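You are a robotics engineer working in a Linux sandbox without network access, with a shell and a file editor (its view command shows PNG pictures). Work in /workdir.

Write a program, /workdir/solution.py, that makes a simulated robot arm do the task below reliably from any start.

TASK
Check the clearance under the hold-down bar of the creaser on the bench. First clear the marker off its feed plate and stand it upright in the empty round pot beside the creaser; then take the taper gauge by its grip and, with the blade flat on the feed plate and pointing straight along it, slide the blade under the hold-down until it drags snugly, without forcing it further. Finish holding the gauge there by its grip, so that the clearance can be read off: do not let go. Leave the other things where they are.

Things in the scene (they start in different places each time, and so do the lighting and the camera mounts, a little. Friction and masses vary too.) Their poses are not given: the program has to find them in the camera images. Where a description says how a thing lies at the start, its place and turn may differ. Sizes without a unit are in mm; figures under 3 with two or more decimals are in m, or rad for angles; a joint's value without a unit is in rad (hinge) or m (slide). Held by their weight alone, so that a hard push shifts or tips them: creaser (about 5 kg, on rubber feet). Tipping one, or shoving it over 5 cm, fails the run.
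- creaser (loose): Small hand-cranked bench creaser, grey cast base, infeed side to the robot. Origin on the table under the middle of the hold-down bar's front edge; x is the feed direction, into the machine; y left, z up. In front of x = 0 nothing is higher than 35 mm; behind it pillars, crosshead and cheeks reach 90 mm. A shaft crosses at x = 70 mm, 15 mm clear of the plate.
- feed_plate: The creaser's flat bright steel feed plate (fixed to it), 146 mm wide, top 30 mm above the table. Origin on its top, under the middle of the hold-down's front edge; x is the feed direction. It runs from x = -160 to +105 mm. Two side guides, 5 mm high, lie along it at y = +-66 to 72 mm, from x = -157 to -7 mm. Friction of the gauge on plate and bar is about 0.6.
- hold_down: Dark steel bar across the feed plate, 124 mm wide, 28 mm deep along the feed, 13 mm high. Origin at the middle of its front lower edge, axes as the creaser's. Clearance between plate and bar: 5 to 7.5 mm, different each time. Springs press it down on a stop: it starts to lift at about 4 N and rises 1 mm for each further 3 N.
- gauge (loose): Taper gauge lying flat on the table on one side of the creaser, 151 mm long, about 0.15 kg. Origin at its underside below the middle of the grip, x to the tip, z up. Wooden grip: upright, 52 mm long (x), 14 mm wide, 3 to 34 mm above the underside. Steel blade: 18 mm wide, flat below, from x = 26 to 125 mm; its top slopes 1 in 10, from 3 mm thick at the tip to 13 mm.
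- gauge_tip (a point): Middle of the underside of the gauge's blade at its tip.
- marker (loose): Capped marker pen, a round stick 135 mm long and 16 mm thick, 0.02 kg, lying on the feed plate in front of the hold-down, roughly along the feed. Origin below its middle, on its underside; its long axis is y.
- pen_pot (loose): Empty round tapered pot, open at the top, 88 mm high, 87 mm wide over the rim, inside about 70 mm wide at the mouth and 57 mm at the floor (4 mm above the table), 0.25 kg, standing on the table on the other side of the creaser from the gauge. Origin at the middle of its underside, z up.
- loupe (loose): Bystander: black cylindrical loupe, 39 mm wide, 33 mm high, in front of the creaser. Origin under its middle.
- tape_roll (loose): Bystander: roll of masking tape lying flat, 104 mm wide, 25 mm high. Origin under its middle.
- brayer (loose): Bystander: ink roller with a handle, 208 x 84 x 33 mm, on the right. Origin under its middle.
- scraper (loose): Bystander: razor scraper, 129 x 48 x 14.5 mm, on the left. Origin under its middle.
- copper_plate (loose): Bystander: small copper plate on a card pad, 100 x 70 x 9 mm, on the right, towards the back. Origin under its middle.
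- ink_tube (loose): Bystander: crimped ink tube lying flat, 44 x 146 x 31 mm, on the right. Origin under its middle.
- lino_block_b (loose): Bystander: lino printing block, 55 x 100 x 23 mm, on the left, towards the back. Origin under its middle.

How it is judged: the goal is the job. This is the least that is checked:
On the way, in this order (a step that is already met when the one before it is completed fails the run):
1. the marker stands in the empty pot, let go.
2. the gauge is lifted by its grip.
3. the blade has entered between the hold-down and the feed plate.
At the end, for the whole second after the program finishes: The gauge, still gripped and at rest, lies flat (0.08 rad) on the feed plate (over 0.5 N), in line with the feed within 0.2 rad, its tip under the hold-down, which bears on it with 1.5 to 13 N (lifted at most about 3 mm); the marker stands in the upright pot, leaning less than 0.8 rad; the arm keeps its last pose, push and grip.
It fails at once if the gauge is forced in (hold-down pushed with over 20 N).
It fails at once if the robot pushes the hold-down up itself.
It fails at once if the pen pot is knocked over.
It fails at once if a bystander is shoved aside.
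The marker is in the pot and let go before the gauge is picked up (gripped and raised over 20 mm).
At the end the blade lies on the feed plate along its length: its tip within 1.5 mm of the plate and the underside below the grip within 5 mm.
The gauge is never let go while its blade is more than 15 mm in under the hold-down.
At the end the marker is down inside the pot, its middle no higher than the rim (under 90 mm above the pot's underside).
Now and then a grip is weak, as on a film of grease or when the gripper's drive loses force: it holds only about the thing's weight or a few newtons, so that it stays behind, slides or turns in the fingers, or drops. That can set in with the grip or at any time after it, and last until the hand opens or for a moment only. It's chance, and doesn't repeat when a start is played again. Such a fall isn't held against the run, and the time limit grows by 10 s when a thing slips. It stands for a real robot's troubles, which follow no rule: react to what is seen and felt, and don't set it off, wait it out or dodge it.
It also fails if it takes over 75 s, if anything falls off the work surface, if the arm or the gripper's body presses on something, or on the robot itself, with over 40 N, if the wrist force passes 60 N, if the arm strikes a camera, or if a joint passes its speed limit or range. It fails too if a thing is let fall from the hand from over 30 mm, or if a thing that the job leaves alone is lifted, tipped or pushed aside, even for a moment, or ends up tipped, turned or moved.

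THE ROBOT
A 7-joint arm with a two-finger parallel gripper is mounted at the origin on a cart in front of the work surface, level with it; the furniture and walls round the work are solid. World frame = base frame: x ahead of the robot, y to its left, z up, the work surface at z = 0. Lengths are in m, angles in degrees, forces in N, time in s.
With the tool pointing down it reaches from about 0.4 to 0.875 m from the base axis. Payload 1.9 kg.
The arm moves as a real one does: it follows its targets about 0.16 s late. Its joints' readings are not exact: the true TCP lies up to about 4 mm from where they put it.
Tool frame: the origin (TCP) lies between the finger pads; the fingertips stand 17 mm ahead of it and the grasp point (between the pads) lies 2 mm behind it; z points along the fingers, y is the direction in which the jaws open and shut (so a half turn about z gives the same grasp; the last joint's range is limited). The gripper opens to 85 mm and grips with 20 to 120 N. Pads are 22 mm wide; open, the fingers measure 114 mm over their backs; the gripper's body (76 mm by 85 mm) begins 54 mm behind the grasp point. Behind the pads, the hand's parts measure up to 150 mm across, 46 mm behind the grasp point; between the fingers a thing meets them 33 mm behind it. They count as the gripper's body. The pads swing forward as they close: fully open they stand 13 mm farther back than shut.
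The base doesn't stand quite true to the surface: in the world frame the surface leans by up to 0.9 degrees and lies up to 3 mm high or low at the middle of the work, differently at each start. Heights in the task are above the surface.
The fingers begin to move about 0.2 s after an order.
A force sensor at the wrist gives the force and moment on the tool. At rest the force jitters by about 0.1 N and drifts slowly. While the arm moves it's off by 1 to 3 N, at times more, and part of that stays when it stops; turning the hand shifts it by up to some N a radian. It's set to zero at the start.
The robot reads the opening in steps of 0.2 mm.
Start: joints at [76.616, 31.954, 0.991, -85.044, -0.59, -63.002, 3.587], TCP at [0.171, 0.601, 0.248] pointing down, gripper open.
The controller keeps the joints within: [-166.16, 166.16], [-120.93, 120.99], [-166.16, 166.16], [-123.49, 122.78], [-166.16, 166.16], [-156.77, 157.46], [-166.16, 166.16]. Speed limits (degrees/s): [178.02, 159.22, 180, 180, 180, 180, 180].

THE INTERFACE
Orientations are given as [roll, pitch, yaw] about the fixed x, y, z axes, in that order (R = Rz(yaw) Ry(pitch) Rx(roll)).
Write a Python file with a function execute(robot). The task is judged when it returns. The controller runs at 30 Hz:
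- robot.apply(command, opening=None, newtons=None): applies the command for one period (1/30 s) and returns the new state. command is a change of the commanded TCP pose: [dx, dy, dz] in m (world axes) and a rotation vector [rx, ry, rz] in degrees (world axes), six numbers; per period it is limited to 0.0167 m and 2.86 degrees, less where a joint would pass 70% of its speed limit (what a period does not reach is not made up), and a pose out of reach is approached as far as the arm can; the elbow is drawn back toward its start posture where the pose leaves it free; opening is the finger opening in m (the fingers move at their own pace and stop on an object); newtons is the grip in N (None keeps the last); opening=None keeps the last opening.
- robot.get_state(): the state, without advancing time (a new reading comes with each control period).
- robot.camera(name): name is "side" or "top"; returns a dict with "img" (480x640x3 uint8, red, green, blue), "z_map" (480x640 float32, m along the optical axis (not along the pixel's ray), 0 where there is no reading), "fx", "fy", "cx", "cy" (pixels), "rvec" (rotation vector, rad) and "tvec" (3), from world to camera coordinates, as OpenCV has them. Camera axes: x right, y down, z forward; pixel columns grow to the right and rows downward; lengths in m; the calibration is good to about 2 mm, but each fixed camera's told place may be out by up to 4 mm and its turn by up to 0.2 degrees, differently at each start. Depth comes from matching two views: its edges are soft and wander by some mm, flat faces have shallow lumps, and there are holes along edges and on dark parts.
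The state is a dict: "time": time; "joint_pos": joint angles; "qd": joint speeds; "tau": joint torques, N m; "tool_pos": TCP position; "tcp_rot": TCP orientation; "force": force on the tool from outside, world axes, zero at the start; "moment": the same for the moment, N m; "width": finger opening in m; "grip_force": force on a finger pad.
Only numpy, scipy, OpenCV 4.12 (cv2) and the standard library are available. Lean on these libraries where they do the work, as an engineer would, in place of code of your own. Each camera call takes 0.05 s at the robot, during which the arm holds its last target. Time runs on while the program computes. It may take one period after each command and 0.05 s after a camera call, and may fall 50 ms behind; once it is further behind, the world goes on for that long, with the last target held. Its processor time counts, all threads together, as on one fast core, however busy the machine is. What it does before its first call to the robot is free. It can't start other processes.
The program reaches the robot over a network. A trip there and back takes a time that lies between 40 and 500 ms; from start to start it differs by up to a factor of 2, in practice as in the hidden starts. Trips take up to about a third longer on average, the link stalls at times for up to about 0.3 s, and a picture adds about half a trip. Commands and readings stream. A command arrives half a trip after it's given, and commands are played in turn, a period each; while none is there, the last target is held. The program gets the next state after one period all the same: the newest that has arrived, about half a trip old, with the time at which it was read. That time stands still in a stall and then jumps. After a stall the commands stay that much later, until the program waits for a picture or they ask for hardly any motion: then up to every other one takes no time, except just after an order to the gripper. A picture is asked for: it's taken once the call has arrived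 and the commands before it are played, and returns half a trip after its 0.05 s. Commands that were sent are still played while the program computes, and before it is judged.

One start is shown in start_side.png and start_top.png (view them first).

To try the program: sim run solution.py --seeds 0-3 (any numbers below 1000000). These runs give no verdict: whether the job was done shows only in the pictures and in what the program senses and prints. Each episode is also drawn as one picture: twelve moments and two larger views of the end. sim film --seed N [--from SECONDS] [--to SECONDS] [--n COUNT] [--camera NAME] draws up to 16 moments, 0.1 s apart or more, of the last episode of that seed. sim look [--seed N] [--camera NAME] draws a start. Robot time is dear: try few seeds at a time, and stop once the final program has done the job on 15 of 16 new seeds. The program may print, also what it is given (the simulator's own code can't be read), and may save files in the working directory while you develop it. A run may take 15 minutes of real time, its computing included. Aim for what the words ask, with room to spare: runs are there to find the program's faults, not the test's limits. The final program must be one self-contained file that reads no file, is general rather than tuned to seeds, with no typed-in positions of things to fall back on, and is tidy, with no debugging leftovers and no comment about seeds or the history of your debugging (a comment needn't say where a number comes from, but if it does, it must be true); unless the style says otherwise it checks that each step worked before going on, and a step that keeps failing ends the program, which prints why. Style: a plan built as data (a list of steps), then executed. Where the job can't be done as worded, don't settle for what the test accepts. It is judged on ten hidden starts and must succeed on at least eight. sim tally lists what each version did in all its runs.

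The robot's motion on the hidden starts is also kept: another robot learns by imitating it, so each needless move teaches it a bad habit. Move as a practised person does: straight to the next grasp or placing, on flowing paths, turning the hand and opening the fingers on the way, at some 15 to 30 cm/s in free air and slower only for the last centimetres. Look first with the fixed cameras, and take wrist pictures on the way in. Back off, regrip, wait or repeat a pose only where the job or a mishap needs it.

View /workdir/start_side.png

View /workdir/start_top.png

```bash
cd /workdir; ls -la; sim --help; sim run --help; sim look --help; sim film --help; nproc; python3 -c "import matplotlib; print(1)"
```

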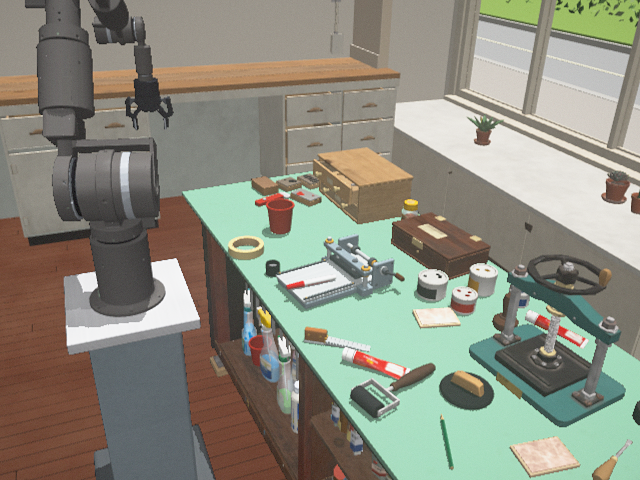

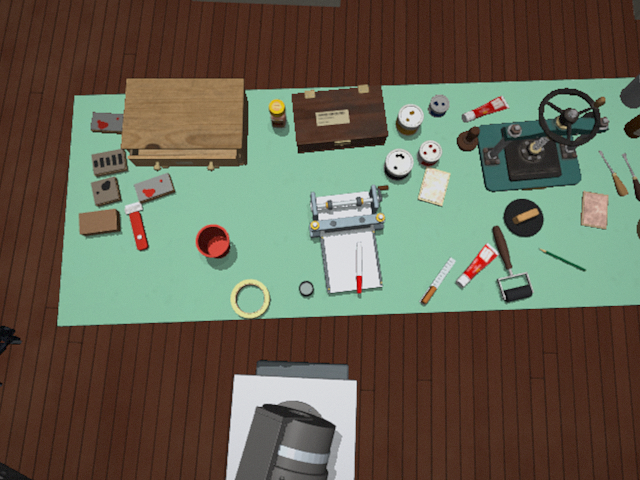

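```text
total 996
drwxr-xr-x  3 agent agent   4096 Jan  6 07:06 .
drwxr-xr-x 23 root  root    4096 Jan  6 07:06 ..
drwxr-xr-x  2 agent agent   4096 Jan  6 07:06 pics
-rw-r--r--  1 agent agent 521821 Jan  1  1970 start_side.png
-rw-r--r--  1 agent agent 479473 Jan  1  1970 start_top.png
usage: sim [-h] {run,look,film,tally} ...

positional arguments:
  {run,look,film,tally}

options:
  -h, --help            show this help message and exit
usage: sim run [-h] [--seeds SEEDS] [--film] program

positional arguments:
  program

options:
  -h, --help     show this help message and exit
  --seeds SEEDS
  --film
usage: sim look [-h] [--seed SEED] [--camera CAMERA]

options:
  -h, --help       show this help message and exit
  --seed SEED
  --camera CAMERA
usage: sim film [-h] [--seed SEED] [--from START] [--to STOP] [--n N]
                [--camera CAMERA]

options:
  -h, --help       show this help message and exit
  --seed SEED
  --from START
  --to STOP
  --n N
  --camera CAMERA
4
Traceback (most recent call last):
  File "<string>", line 1, in <module>
    import matplotlib; print(1)
    ^^^^^^^^^^^^^^^^^
ModuleNotFoundError: No module named 'matplotlib'
```

```bash
cd /workdir; mkdir -p data; cat > cap.py <<'E'
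import numpy as np, time, os, pickle
def execute(robot):
    s=robot.get_state(); print(s)
    d={'s':s}
    for k in range(3):
        for n in ('top','side'):
            d[n,k]=robot.camera(n); print(n,robot.get_state()['time'])
    i=len(os.listdir('/workdir/data'))
    pickle.dump(d,open('/workdir/data/c%d.pkl'%i,'wb'))
    print({k:v for k,v in d['top',0].items() if k not in('img','z_map')})
    print({k:v for k,v in d['side',0].items() if k not in('img','z_map')})
E
time sim run cap.py --seeds 0; ls data pics; for s in 1 2 3; do sim look --seed $s --camera top; done; sim tally
```

```text
seed 0: ran (2.32 s)
  peaks (forces smoothed over 0.04 s; joint_speed as a share of its limit): {'wrist_N': 0.13, 'joint_speed': 0.0}
  printed:
    {'time': 0.0, 'joint_pos': array([ 76.6157761 ,  32.02095018,   0.99696196, -85.07435429,
            -0.58483671, -63.00264306,   3.58692884]), 'qd': array([-0.05818182, -0.11795263, -0.03576837, -0.03913578,  0.04218106,
            0.08686705,  0.0267578 ]), 'tau': array([-9.37108123e-02, -7.70861685e+01, -2.46623516e+00,  1.97133070e+01,
           -7.21947908e-01, -3.59309004e-03,  4.82742268e-02]), 'tool_pos': array([0.17064694, 0.60093658, 0.24740799]), 'tcp_rot': array([-1.79997894e+02,  9.31151749e-02,  7.41413818e+01]), 'force': array([0., 0., 0.]), 'moment': array([-0.00241309, -0.00156088, -0.00362967]), 'grip_force': 0.0, 'width': 0.085459}
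    top 0.125
    side 0.3
    top 0.475
    side 0.6417
    top 0.8
    side 0.975
    {'fx': 498.60939059640214, 'fy': 498.60939059640214, 'cx': 317.01937649217155, 'cy': 237.10457820481182, 'rvec': array([ 2.10037448, -2.10781093,  0.22155987]), 'tvec': array([-0.01438221,  0.52210315,  1.25890594])}
    {'fx': 600.0723973905522, 'fy': 600.0723973905522, 'cx': 322.2982947896847, 'cy': 240.92058662628116, 'rvec': array([ 2.01199602, -0.42551069,  0.22658757]), 'tvec': array([-0.4798562 ,  0.13651795,  1.52818059])}
1 run
data:
c0.pkl

pics:
picture: /workdir/pics/look_1.png
picture: /workdir/pics/look_2.png
picture: /workdir/pics/look_3.png
version 1, cap.py: 1 runs, on seeds 0; peak wrist force 0 N, highest fall 0 mm, largest shift of a thing to be left alone 0 mm
The program as it stands hasn't run.

real	0m13.683s
user	0m0.021s
sys	0m0.013s
```

```bash
cd /workdir; sim run cap.py --seeds 1-7 | grep -E "seed|top [0-9]|rvec"; ls data; python3 -c "
import cv2,numpy as np
print(cv2.__version__)
ims=[cv2.imread('pics/look_%d.png'%i) for i in (1,2,3)]
print(ims[0].shape)"
```

View /workdir/pics/look_1.png

```text
seed 1: ran (2.07 s)
    top 0.1
    top 0.3667
    top 0.6167
    {'fx': 498.60939059640214, 'fy': 498.60939059640214, 'cx': 317.01937649217155, 'cy': 237.10457820481182, 'rvec': array([ 2.11076341, -2.1501427 ,  0.19976165]), 'tvec': array([-0.02617609,  0.49365149,  1.27098379])}
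    {'fx': 600.0723973905522, 'fy': 600.0723973905522, 'cx': 322.2982947896847, 'cy': 240.92058662628116, 'rvec': array([ 2.05387797, -0.41871677,  0.21527958]), 'tvec': array([-0.48648735,  0.11618057,  1.5369091 ])}
seed 2: ran (2.02 s)
    top 0.0917
    top 0.3333
    top 0.575
    {'fx': 498.60939059640214, 'fy': 498.60939059640214, 'cx': 317.01937649217155, 'cy': 237.10457820481182, 'rvec': array([ 2.07458799, -2.12953782,  0.20863809]), 'tvec': array([-0.01574197,  0.50578188,  1.28363314])}
    {'fx': 600.0723973905522, 'fy': 600.0723973905522, 'cx': 322.2982947896847, 'cy': 240.92058662628116, 'rvec': array([ 2.007742  , -0.4087929 ,  0.22493212]), 'tvec': array([-0.48679053,  0.15428708,  1.53180687])}
seed 3: ran (2.17 s)
    top 0.1167
    top 0.4
    top 0.6917
    {'fx': 498.60939059640214, 'fy': 498.60939059640214, 'cx': 317.01937649217155, 'cy': 237.10457820481182, 'rvec': array([ 2.12513054, -2.08607451,  0.21979057]), 'tvec': array([-0.03635675,  0.5025457 ,  1.27365769])}
    {'fx': 600.0723973905522, 'fy': 600.0723973905522, 'cx': 322.2982947896847, 'cy': 240.92058662628116, 'rvec': array([ 2.03398445, -0.36820512,  0.27467654]), 'tvec': array([-0.4901467 ,  0.09720027,  1.53255423])}
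seed 4: ran (2.12 s)
    top 0.1083
    top 0.3833
    top 0.6583
    {'fx': 498.60939059640214, 'fy': 498.60939059640214, 'cx': 317.01937649217155, 'cy': 237.10457820481182, 'rvec': array([ 2.03732568, -2.18571198,  0.22745697]), 'tvec': array([-1.25235067e-03,  5.29120297e-01,  1.25586828e+00])}
    {'fx': 600.0723973905522, 'fy': 600.0723973905522, 'cx': 322.2982947896847, 'cy': 240.92058662628116, 'rvec': array([ 2.04297421, -0.39519634,  0.25183794]), 'tvec': array([-0.49962986,  0.13175807,  1.5308835 ])}
seed 5: ran (2.23 s)
    top 0.1167
    top 0.4333
    top 0.7417
    {'fx': 498.60939059640214, 'fy': 498.60939059640214, 'cx': 317.01937649217155, 'cy': 237.10457820481182, 'rvec': array([ 2.05929377, -2.13604706,  0.22142978]), 'tvec': array([-0.01319836,  0.51392725,  1.28041128])}
    {'fx': 600.0723973905522, 'fy': 600.0723973905522, 'cx': 322.2982947896847, 'cy': 240.92058662628116, 'rvec': array([ 2.01329264, -0.39571174,  0.20876754]), 'tvec': array([-0.47253073,  0.13501439,  1.53660374])}
seed 6: ran (2.02 s)
    top 0.1
    top 0.3333
    top 0.575
    {'fx': 498.60939059640214, 'fy': 498.60939059640214, 'cx': 317.01937649217155, 'cy': 237.10457820481182, 'rvec': array([ 2.17649653, -2.05596196,  0.20519004]), 'tvec': array([-0.06573744,  0.49886206,  1.29495701])}
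    {'fx': 600.0723973905522, 'fy': 600.0723973905522, 'cx': 322.2982947896847, 'cy': 240.92058662628116, 'rvec': array([ 2.03442314, -0.39932009,  0.2294446 ]), 'tvec': array([-0.48135358,  0.13279211,  1.54915802])}
seed 7: ran (2.15 s)
    top 0.1083
    top 0.4
    top 0.6833
    {'fx': 498.60939059640214, 'fy': 498.60939059640214, 'cx': 317.01937649217155, 'cy': 237.10457820481182, 'rvec': array([ 2.10297916, -2.13518464,  0.23355277]), 'tvec': array([-0.04339777,  0.50145891,  1.25513683])}
    {'fx': 600.0723973905522, 'fy': 600.0723973905522, 'cx': 322.2982947896847, 'cy': 240.92058662628116, 'rvec': array([ 2.00778015, -0.36662794,  0.25698788]), 'tvec': array([-0.48422182,  0.11191974,  1.54065486])}
c0.pkl
c1.pkl
c2.pkl
c3.pkl
c4.pkl
c5.pkl
c6.pkl
c7.pkl
4.12.0
(480, 640, 3)
```

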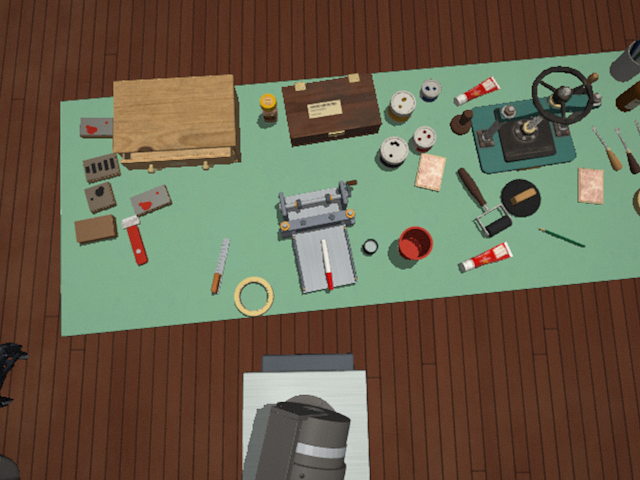

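```bash
cd /workdir; cat > viz.py <<'E'
import pickle,numpy as np,cv2
def load(i): return pickle.load(open('data/c%d.pkl'%i,'rb'))
def cloud(c):
    R=cv2.Rodrigues(np.array(c['rvec']))[0]; v,u=np.mgrid[:480,:640]; z=c['z_map']
    P=np.dstack([(u-c['cx'])/c['fx']*z,(v-c['cy'])/c['fy']*z,z])
    return (P-c['tvec'])@R
def plane(c):
    P=cloud(c); m=(c['z_map']>0)&(abs(P[...,2])<.02)&(P[...,0]>.4)&(P[...,0]<.9)&(abs(P[...,1])<.5)
    p=P[m]; A=np.c_[p[:,:2],np.ones(len(p))]; k=np.ones(len(p),bool)
    for t in(.008,.005,.003,.003,.003):
        w=np.linalg.lstsq(A[k],p[k,2],rcond=None)[0]; r=p[:,2]-A@w; k=abs(r)<t
    return w,r[k].std()
if __name__=='__main__':
  rows=[]
  for i in range(8):
    d=load(i); c=d['top',0]; w,s=plane(c); w2,s2=plane(d['side',0]); print(i,w,s,w[0]*.6+w[2],w2,s2,w2[0]*.6+w2[2])
    P=cloud(c); h=P[...,2]-P[...,0]*w[0]-P[...,1]*w[1]-w[2]
    hv=cv2.applyColorMap(np.clip((h+.005)/.065*255,0,255).astype('u1'),cv2.COLORMAP_TURBO); hv[c['z_map']==0]=0
    sl=np.s_[160:330,170:490]
    rows.append(cv2.resize(np.hstack([c['img'][sl][...,::-1],hv[sl]]),None,fx=2.5,fy=2.5,interpolation=cv2.INTER_NEAREST))
  cv2.imwrite('pics/a.png',np.vstack(rows[:4]));cv2.imwrite('pics/b.png',np.vstack(rows[4:]))
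E
python3 viz.py
```

View /workdir/pics/a.png

View /workdir/pics/b.png

```text
0 [ 0.00489883  0.00862461 -0.00511286] 0.001675521793298267 -0.002173564539001354 [ 0.01557504  0.00915124 -0.007739  ] 0.0016617054145406376 0.0016060280111081715
1 [ 0.01504736  0.00313486 -0.00960184] 0.0016644609477300804 -0.0005734295283314015 [ 0.01766383  0.00202504 -0.01464153] 0.0016838810117863574 -0.004043234835345116
2 [-0.01061828  0.00101275  0.00268405] 0.0016634696168179488 -0.0036869152632298817 [-0.00518621 -0.00209997  0.00488417] 0.001669906446294425 0.0017724463588058943
3 [ 0.00860833  0.0123614  -0.00344763] 0.0016660300432072798 0.001717369596442122 [ 0.01498214  0.01524568 -0.00486116] 0.001686625191439487 0.004128125814407837
4 [-0.0079913  -0.00245774  0.00466471] 0.0016691703262636224 -0.00013007360181028962 [ 8.82854506e-05 -3.01663461e-04  2.48790352e-03] 0.0016455725147255633 0.0025408747870297953
5 [ 0.00150405  0.0127372  -0.00892201] 0.0016784849327881254 -0.008019582551706995 [0.00958803 0.01642719 0.00038193] 0.001719698851055551 0.00613474895071858
6 [-0.00895778  0.00020955  0.01153126] 0.0016681368983161552 0.006156589222771707 [ 0.00385599  0.00610437 -0.00142862] 0.0016631351443149802 0.0008849767715688266
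7 [ 0.01327158  0.01355861 -0.00219939] 0.00167479316511279 0.005763559897861379 [ 0.01852058  0.01008341 -0.00735388] 0.0016849946791863291 0.003758462441564351
```

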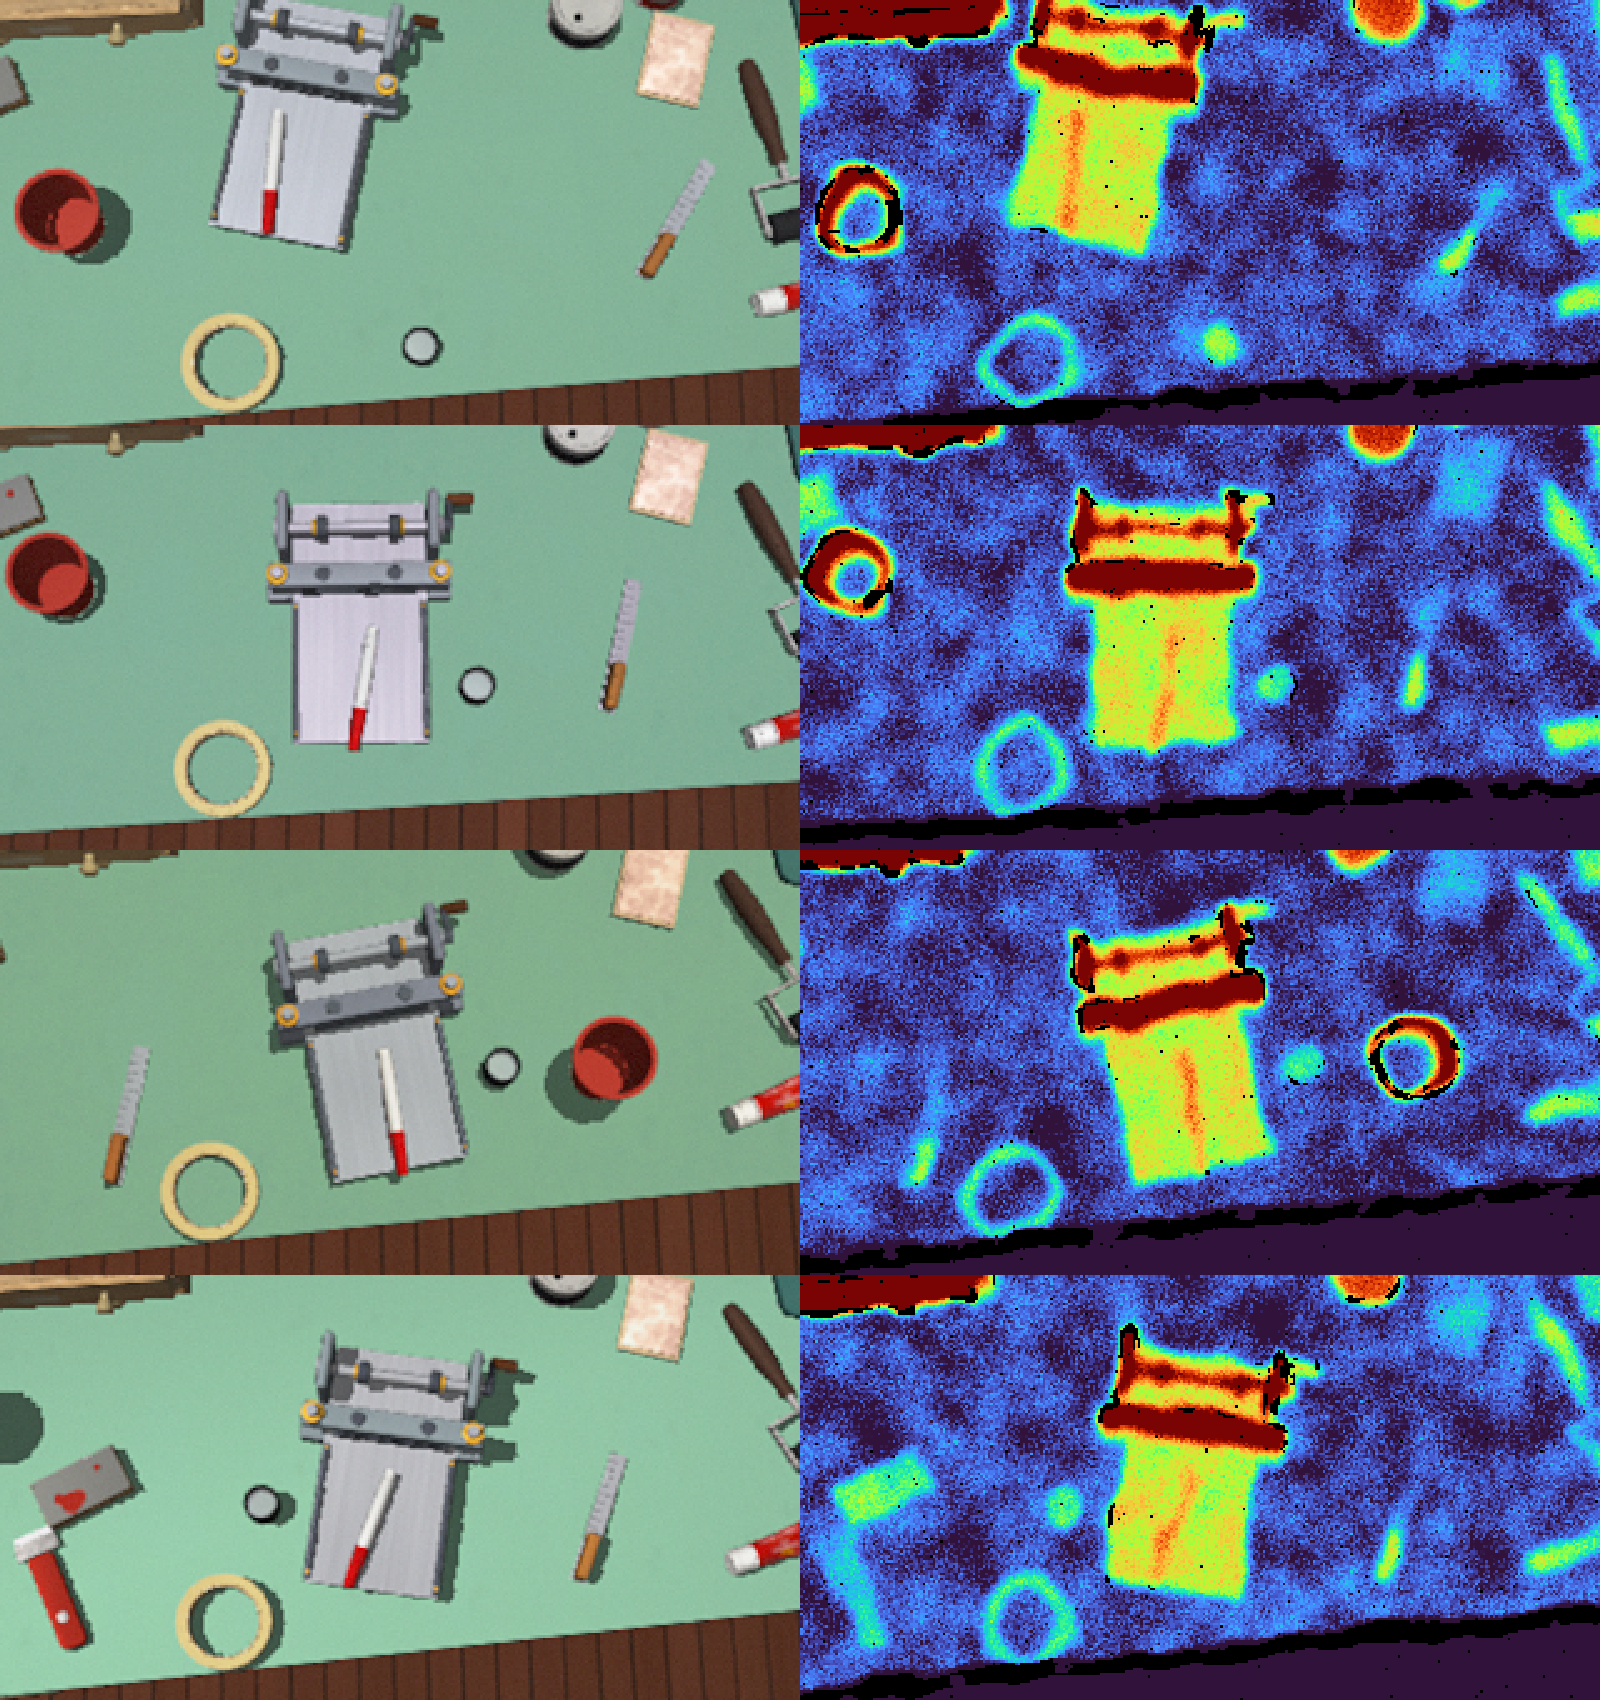

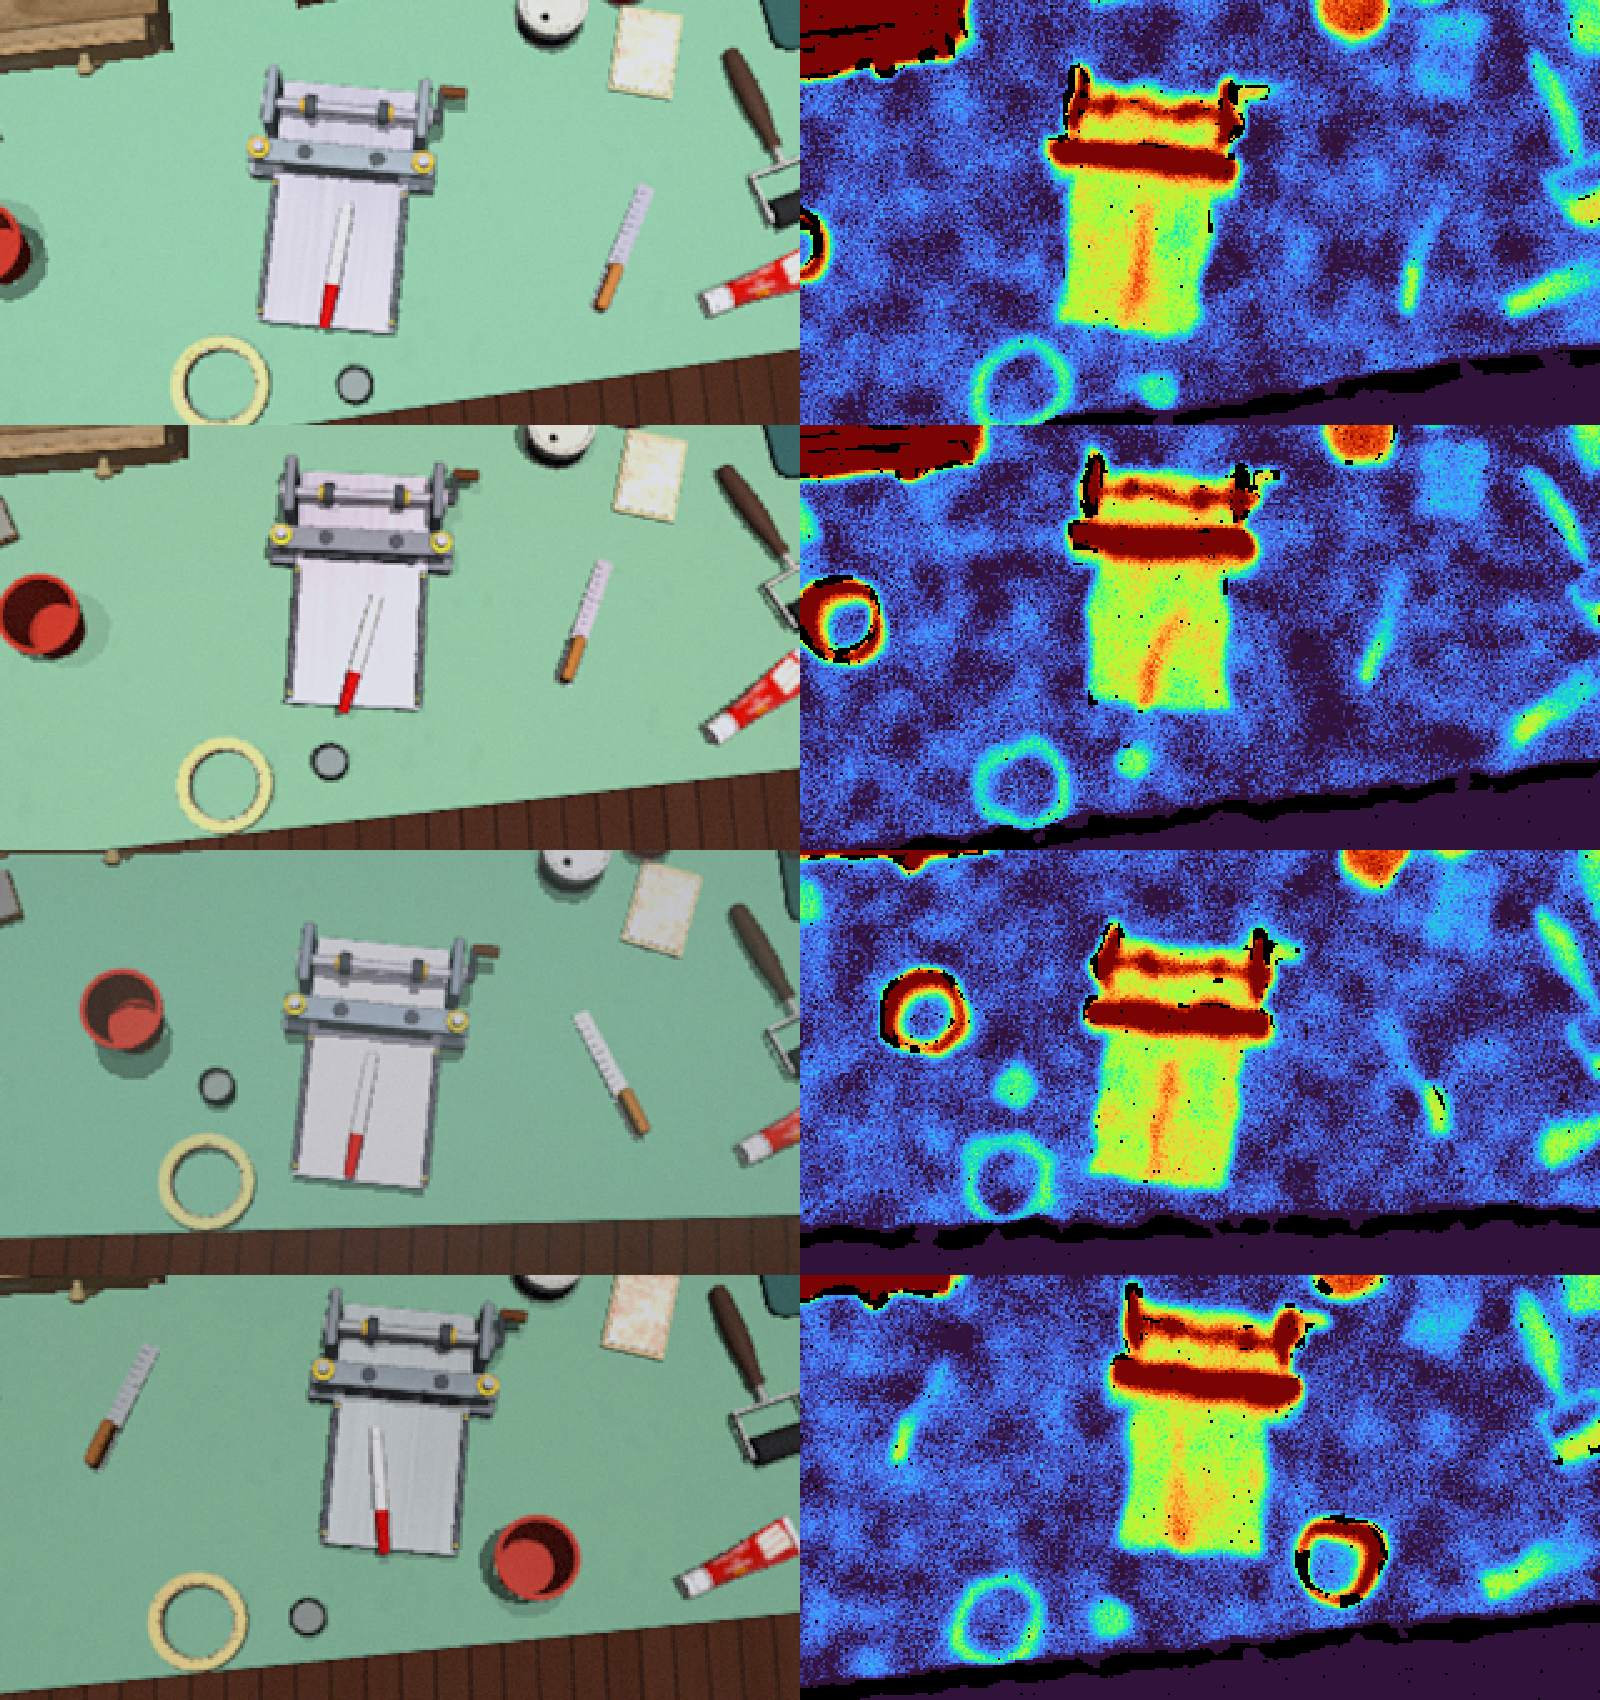

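```bash
cd /workdir; mkdir -p logs; cat > kin.py <<'E'
import numpy as np, pickle
from scipy.spatial.transform import Rotation as Ro
def execute(robot):
    L=[];s=robot.get_state(); p=s['tool_pos'].copy(); R=Ro.from_euler('xyz',s['tcp_rot'],degrees=True); ims=[]
    def go(p1,R1,T,op=None):
        nonlocal p,R
        n=int(T*30);p0=p.copy();R0=R;rv=(R1*R0.inv()).as_rotvec()
        for i in range(1,n+1):
            u=i/n;u=u*u*(3-2*u);pn=p0+(np.array(p1)-p0)*u;Rn=Ro.from_rotvec(rv*u)*R0
            s=robot.apply(np.r_[pn-p,np.degrees((Rn*R.inv()).as_rotvec())],op);p,R=pn,Rn;L.append((p.copy(),R.as_matrix(),s))
        for i in range(20): L.append((p.copy(),R.as_matrix(),robot.apply(np.zeros(6))))
        ims.append((robot.camera('top'),robot.camera('side'),robot.get_state()))
    def O(yaw,a,roll=0): return Ro.from_euler('z',yaw,degrees=True)*Ro.from_euler('y',-a,degrees=True)*Ro.from_euler('x',180+roll,degrees=True)
    go([.52,0,.22],O(0,0),3,.04)
    go([.52,0,.18],O(0,25),2,.016)
    go([.55,.2,.25],O(20,-30),3,0)
    go([.55,.25,.25],O(70,-45),3,.04)
    go([.55,-.25,.25],O(-70,-45),5)
    pickle.dump((L,ims),open('/workdir/logs/kin.pkl','wb'))
E
sim run kin.py --seeds 0; ls pics
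cat > fit.py <<'E'
import pickle,numpy as np
from scipy.spatial.transform import Rotation as Ro
from scipy.optimize import least_squares
np.set_printoptions(precision=4,suppress=True,linewidth=200)
L,ims=pickle.load(open('logs/kin.pkl','rb'))
for p,R,s in L[::8]: print('%.2f'%s['time'],np.round(s['joint_pos']),np.round((s['tool_pos']-p)*1e3,1),np.round(s['force'],1),np.round(s['moment'],2),round(s['width'],4),round(s['grip_force'],1))
E
python3 fit.py
```

```text
seed 0: ran (22.33 s)
  peaks (forces smoothed over 0.04 s; joint_speed as a share of its limit): {'wrist_N': 0.94, 'joint_speed': 0.24}
seed 0 drawn, picture: /workdir/pics/film_9_0.png
1 run
a.png
b.png
film_9_0.png
look_1.png
look_2.png
look_3.png
0.00 [ 77.  32.   1. -85.  -1. -63.   4.] [-0.1  0.2  0. ] [0. 0. 0.] [-0. -0. -0.] 0.0855 0.0
0.27 [ 77.  32.   1. -85.  -1. -63.   4.] [-9.7 17.   2.8] [-0.  -0.3 -0.6] [-0.01  0.01 -0.01] 0.083 0.0
0.53 [ 76.  31.  -0. -88.   0. -62.   4.] [-20.5  35.4   3.2] [-0.5  1.  -1.9] [ 0.02  0.01 -0.01] 0.0453 0.0
0.79 [ 74.  28.  -3. -92.   1. -59.   5.] [-28.8  51.2   4. ] [-1.   0.9 -0.9] [ 0.01  0.01 -0.  ] 0.04 0.0
1.06 [ 71.  25.  -6. -98.   3. -57.   5.] [-35.2  62.6   4.8] [-0.1  1.4  0.1] [0.02 0.   0.01] 0.04 0.0
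1.33 [  66.   22.  -10. -104.    4.  -54.    5.] [-37.5  67.2   5.2] [-1.6  0.4 -0.5] [ 0.  0. -0.] 0.04 0.0
1.59 [  60.   21.  -13. -108.    6.  -52.    3.] [-40.2  71.8   5.5] [-0.3  1.3  0.9] [ 0.   -0.01 -0.01] 0.04 0.0
1.87 [  51.   20.  -17. -109.    7.  -51.   -0.] [-37.5  67.2   6.2] [ 1.5 -0.8  0. ] [ 0.   -0.01  0.  ] 0.04 0.0
2.12 [  42.   21.  -19. -109.    9.  -51.   -3.] [-40.4  60.1   4.7] [-1.1 -0.3  0.3] [-0.05  0.02 -0.  ] 0.04 0.0
2.40 [  32.   24.  -20. -107.   10.  -51.   -6.] [-32.   47.6   3.7] [ 0.8 -1.1 -1.1] [-0.02 -0.02 -0.01] 0.04 0.0
2.66 [  25.   26.  -20. -104.   11.  -52.   -6.] [-24.4  32.3   3.4] [ 1.1 -0.8 -0.1] [-0.03 -0.02 -0.01] 0.04 0.0
2.93 [  19.   28.  -20. -101.   11.  -53.   -7.] [-12.7   8.5   3.1] [ 0.8 -0.7  0.1] [-0.04 -0.02 -0.01] 0.04 0.0
3.20 [  17.   28.  -18. -100.   11.  -54.   -6.] [-1.7  1.8  0.8] [ 0.6 -1.  -0.1] [-0.03 -0.03  0.  ] 0.04 0.0
3.46 [  16.   28.  -17. -100.   10.  -54.   -5.] [ 0.1  1.  -0.8] [ 0.6 -0.8  0.1] [-0.03 -0.01 -0.01] 0.04 0.0
4.07 [  15.   28.  -15. -100.    9.  -53.   -4.] [0.7 0.4 1.7] [ 0.6 -0.7  0.3] [-0.02 -0.01  0.01] 0.04 0.0
4.33 [  14.   27.  -15. -101.    9.  -53.   -4.] [0.5 0.4 3.6] [ 0.6 -0.7 -0.1] [-0.03 -0.02 -0.02] 0.0292 0.0
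4.60 [  14.   26.  -14. -103.    8.  -49.   -4.] [0.4 0.1 6.2] [ 1.1 -0.5  0.2] [-0.02  0.01 -0.  ] 0.0161 0.0
4.88 [  14.   25.  -14. -106.    8.  -43.   -4.] [ 0.5 -2.5  7.6] [ 0.7 -1.4  0.2] [-0.02  0.06 -0.01] 0.0161 0.0
5.13 [  15.   24.  -14. -111.    8.  -35.   -4.] [ 0.8 -5.7  8.6] [-0.3 -1.1 -0.7] [-0.02  0.11 -0.01] 0.0161 0.0
5.41 [  15.   23.  -14. -115.    9.  -27.   -5.] [ 0.8 -5.   7.8] [ 0.2 -0.1 -0.4] [-0.01  0.16 -0.02] 0.0161 0.0
5.67 [  15.   22.  -14. -119.   11.  -19.   -7.] [ 0.6 -5.   6.2] [ 1.1 -0.8  0.9] [-0.02  0.21 -0.02] 0.0161 0.0
5.94 [  15.   22.  -14. -121.   14.  -14.   -9.] [ 0.3 -4.1  3.6] [ 1.1 -0.8  0.7] [-0.02  0.25 -0.02] 0.0161 0.0
6.20 [  15.   22.  -14. -122.   16.  -12.  -11.] [ 0.4 -0.9  2.1] [ 0.6 -0.8  0.6] [-0.02  0.25 -0.02] 0.0161 0.0
6.47 [  16.   22.  -14. -122.   17.  -12.  -11.] [0.5 0.6 2. ] [ 0.6 -0.9  0.5] [-0.02  0.26 -0.02] 0.0161 0.0
7.08 [  16.   22.  -14. -122.   17.  -12.  -11.] [0.1 0.  0.7] [ 0.7 -0.8  0.5] [-0.03  0.26 -0.02] 0.0161 0.0
7.34 [  16.   22.  -14. -122.   17.  -12.  -11.] [-4.5 -3.8 -4.2] [ 1.1 -1.3  0.1] [-0.02  0.32 -0.02] 0.0039 0.0
7.61 [  19.   23.  -16. -119.   15.  -17.   -9.] [ -3.9 -11.4  -5.1] [ 0.7 -0.9 -0.2] [-0.03  0.23 -0.02] 0.0 0.0
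7.88 [  22.   24.  -18. -115.   12.  -24.   -6.] [ -4.9 -15.7  -7.1] [ 0.9 -0.   1. ] [-0.03  0.18 -0.03] 0.0 0.0
8.13 [  24.   26.  -18. -110.   10.  -33.   -3.] [ -5.6 -21.6  -8.1] [ 0.2 -0.9  0.1] [ 0.    0.14 -0.01] 0.0 0.0
8.41 [  24.   28.  -16. -104.    7.  -44.   -1.] [ -5.6 -25.2  -7.9] [ 0.6 -1.3  0.6] [-0.02  0.05 -0.01] 0.0 0.0
8.68 [ 24.  30. -13. -97.   5. -56.   0.] [ -6.2 -21.9  -8. ] [ 1.  -1.3 -0.8] [ 0.03 -0.03 -0.02] 0.0 0.0
8.93 [ 24.  33. -10. -89.   4. -67.   1.] [ -6.3 -20.5  -7.9] [-1.1 -0.7  0.5] [ 0.02 -0.1   0.  ] 0.0 0.0
9.20 [ 23.  37.  -6. -82.   3. -77.   2.] [ -5.9 -17.6  -7.1] [ 0.9 -1.7 -0.7] [ 0.04 -0.19  0.01] 0.0 0.0
9.47 [ 22.  40.  -3. -75.   2. -86.   3.] [ -5.2 -12.6  -5.6] [ 0.6 -1.2  0.4] [ 0.07 -0.26 -0.  ] 0.0 0.0
9.73 [ 22.  43.  -0. -70.   1. -93.   3.] [-4.4 -7.4 -4. ] [ 0.6 -0.8 -0.5] [ 0.08 -0.3   0.  ] 0.0 0.0
10.01 [ 22.  45.   2. -66.   0. -98.   4.] [-2.4 -0.2 -1.3] [-0.  -0.  -1.1] [ 0.1  -0.32 -0.  ] 0.0 0.0
10.27 [ 21.  45.   3. -65.  -0. -99.   4.] [-0.2  0.3  0.6] [ 0.3 -0.6 -0.6] [ 0.09 -0.32  0.02] 0.0 0.0
10.53 [ 21.  45.   4. -65.  -1. -99.   4.] [0.4 0.2 0.4] [ 0.6 -0.6 -0.4] [ 0.1  -0.32 -0.  ] 0.0 0.0
11.14 [ 21.  45.   4. -65.  -1. -99.   4.] [1.1 0.2 0.7] [ 0.  -0.7 -0.3] [ 0.09 -0.32  0.02] 0.0 0.0
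11.41 [ 21.  45.   5. -65.  -1. -99.   4.] [ 0.8 -2.   1.9] [ 0.6 -1.  -0.9] [ 0.09 -0.33  0.01] 0.0208 0.0
11.68 [  21.   45.    5.  -65.   -3. -100.    3.] [-0.9 -7.6  2.6] [ 0.2 -1.5  0.1] [ 0.11 -0.32  0.01] 0.04 0.0
11.94 [  22.   46.    6.  -64.   -5. -102.    1.] [-0.2 -5.5  0.8] [ 1.3 -0.8 -0.7] [ 0.15 -0.34  0.  ] 0.04 0.0
12.22 [  24.   47.    7.  -63.   -8. -103.   -2.] [-0.  -5.   0.8] [ 0.4 -1.  -0.1] [ 0.19 -0.31  0.01] 0.04 0.0
12.47 [  25.   48.    8.  -63.  -11. -105.   -6.] [ 0.1 -5.5  0.8] [-0.4  0.1 -0.1] [ 0.25 -0.31  0.01] 0.04 0.0
12.74 [  27.   49.    8.  -63.  -15. -106.  -10.] [ 0.1 -5.4  0.8] [-0.1 -0.8  0. ] [ 0.3  -0.28  0.01] 0.04 0.0
13.01 [  29.   50.    8.  -62.  -18. -106.  -14.] [ 0.4 -4.8  1. ] [ 0.4 -1.3 -0.5] [ 0.34 -0.26  0.01] 0.04 0.0
13.28 [  31.   50.    8.  -62.  -21. -106.  -19.] [ 1.5 -0.8  1.6] [-0.2 -0.4 -1.4] [ 0.36 -0.22  0.01] 0.04 0.0
13.55 [  33.   51.    7.  -63.  -23. -106.  -22.] [-0.3 -2.3  2. ] [-0.4  0.2 -0.5] [ 0.41 -0.19  0.01] 0.04 0.0
13.81 [  34.   51.    7.  -64.  -25. -106.  -25.] [-0.1 -1.6  1.2] [-0.5 -0.7 -0.4] [ 0.43 -0.18  0.  ] 0.04 0.0
14.08 [  35.   51.    6.  -64.  -25. -105.  -27.] [0. 0. 1.] [-0.3  0.  -0.1] [ 0.44 -0.17 -0.01] 0.04 0.0
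14.34 [  36.   51.    5.  -64.  -25. -105.  -28.] [ 0.6 -1.4  1.3] [-0.2 -0.3 -0.5] [ 0.44 -0.16  0.  ] 0.04 0.0
14.61 [  37.   51.    4.  -64.  -25. -105.  -28.] [-1.1 -1.8  0.1] [-0.2 -0.6 -0.7] [ 0.46 -0.17 -0.  ] 0.04 0.0
15.22 [  37.   52.    3.  -63.  -24. -105.  -28.] [0.2 3.1 1. ] [ 0.  -0.5 -0.7] [ 0.44 -0.17  0.  ] 0.04 0.0
15.49 [  37.   52.    2.  -63.  -23. -105.  -28.] [-0.1 11.6  0.2] [-0.4 -0.4 -0.3] [ 0.43 -0.17 -0.01] 0.04 0.0
15.76 [  36.   52.    1.  -63.  -21. -105.  -27.] [-0.5 18.   0.5] [ 1.  -0.1 -0.8] [ 0.43 -0.2  -0.01] 0.04 0.0
16.02 [  34.   52.   -0.  -62.  -19. -106.  -25.] [ 0.2 20.5  0.8] [ 0.2 -1.  -0.5] [ 0.4  -0.24  0.  ] 0.04 0.0
16.29 [  31.   52.   -2.  -62.  -16. -108.  -23.] [ 0.2 24.3  0.9] [ 0.8 -1.4 -0.5] [ 0.38 -0.29  0.  ] 0.04 0.0
16.55 [  28.   53.   -3.  -61.  -13. -109.  -19.] [ 0.2 28.7  0.9] [-0.5 -0.1 -0.9] [ 0.33 -0.35 -0.01] 0.04 0.0
16.82 [  24.   53.   -4.  -61.   -9. -110.  -16.] [ 0.2 31.5  0.9] [0.6 0.2 0.4] [ 0.26 -0.4   0.  ] 0.04 0.0
17.09 [  18.   53.   -4.  -60.   -5. -111.  -11.] [ 0.2 32.4  0.9] [ 0.8 -0.9  0.4] [ 0.19 -0.43  0.  ] 0.04 0.0
17.35 [  13.   53.   -5.  -60.   -1. -112.   -7.] [ 0.2 34.8  0.9] [ 0.1 -0.8 -1.6] [ 0.1  -0.47  0.  ] 0.04 0.0
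17.62 [   7.   53.   -5.  -60.    3. -113.   -2.] [ 0.2 33.9  0.9] [ 0.9  1.  -1.9] [ 0.02 -0.48  0.02] 0.04 0.0
17.88 [   1.   53.   -5.  -59.    7. -113.    3.] [ 0.1 34.6  0.9] [ 1.2  0.2 -0.8] [-0.08 -0.49  0.01] 0.04 0.0
18.16 [  -5.   53.   -5.  -58.   11. -113.    9.] [-0.4 30.2  1.3] [-0.3 -1.6 -1.8] [-0.18 -0.47  0.01] 0.04 0.0
18.43 [ -11.   53.   -5.  -58.   14. -113.   14.] [-1.6 27.1  1.5] [-0.8 -0.5  0.3] [-0.26 -0.42  0.01] 0.04 0.0
18.68 [ -17.   53.   -4.  -57.   17. -113.   19.] [-2.9 25.7  1.3] [-0.1 -0.9 -1. ] [-0.33 -0.37  0.01] 0.04 0.0
18.95 [ -22.   53.   -3.  -57.   20. -112.   24.] [-3.4 22.1 -0.4] [ 0.4 -0.3 -1.2] [-0.41 -0.33 -0.  ] 0.04 0.0
19.23 [ -27.   53.   -1.  -57.   22. -111.   29.] [-2.  18.3 -1.7] [-0.9 -0.9  0.3] [-0.44 -0.29 -0.  ] 0.04 0.0
19.49 [ -30.   52.    1.  -57.   23. -110.   32.] [-0.2 14.6  0.9] [ 0.4 -1.6 -0.7] [-0.46 -0.23  0.  ] 0.04 0.0
19.75 [ -33.   52.    2.  -57.   24. -109.   35.] [1.1 8.8 1.6] [-0.6 -1.7 -0.3] [-0.46 -0.18 -0.  ] 0.04 0.0
20.02 [ -35.   51.    4.  -57.   24. -108.   37.] [2.  2.3 2.2] [-0.1 -1.6 -0.6] [-0.48 -0.16 -0.  ] 0.04 0.0
20.29 [ -36.   51.    6.  -58.   23. -107.   39.] [1.4 1.4 1.6] [ 0.1 -1.4 -0.5] [-0.5  -0.16 -0.  ] 0.04 0.0
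20.55 [ -37.   51.    8.  -58.   22. -107.   39.] [0.6 0.7 1.1] [ 0.2 -1.5 -0.7] [-0.49 -0.16 -0.01] 0.04 0.0
```

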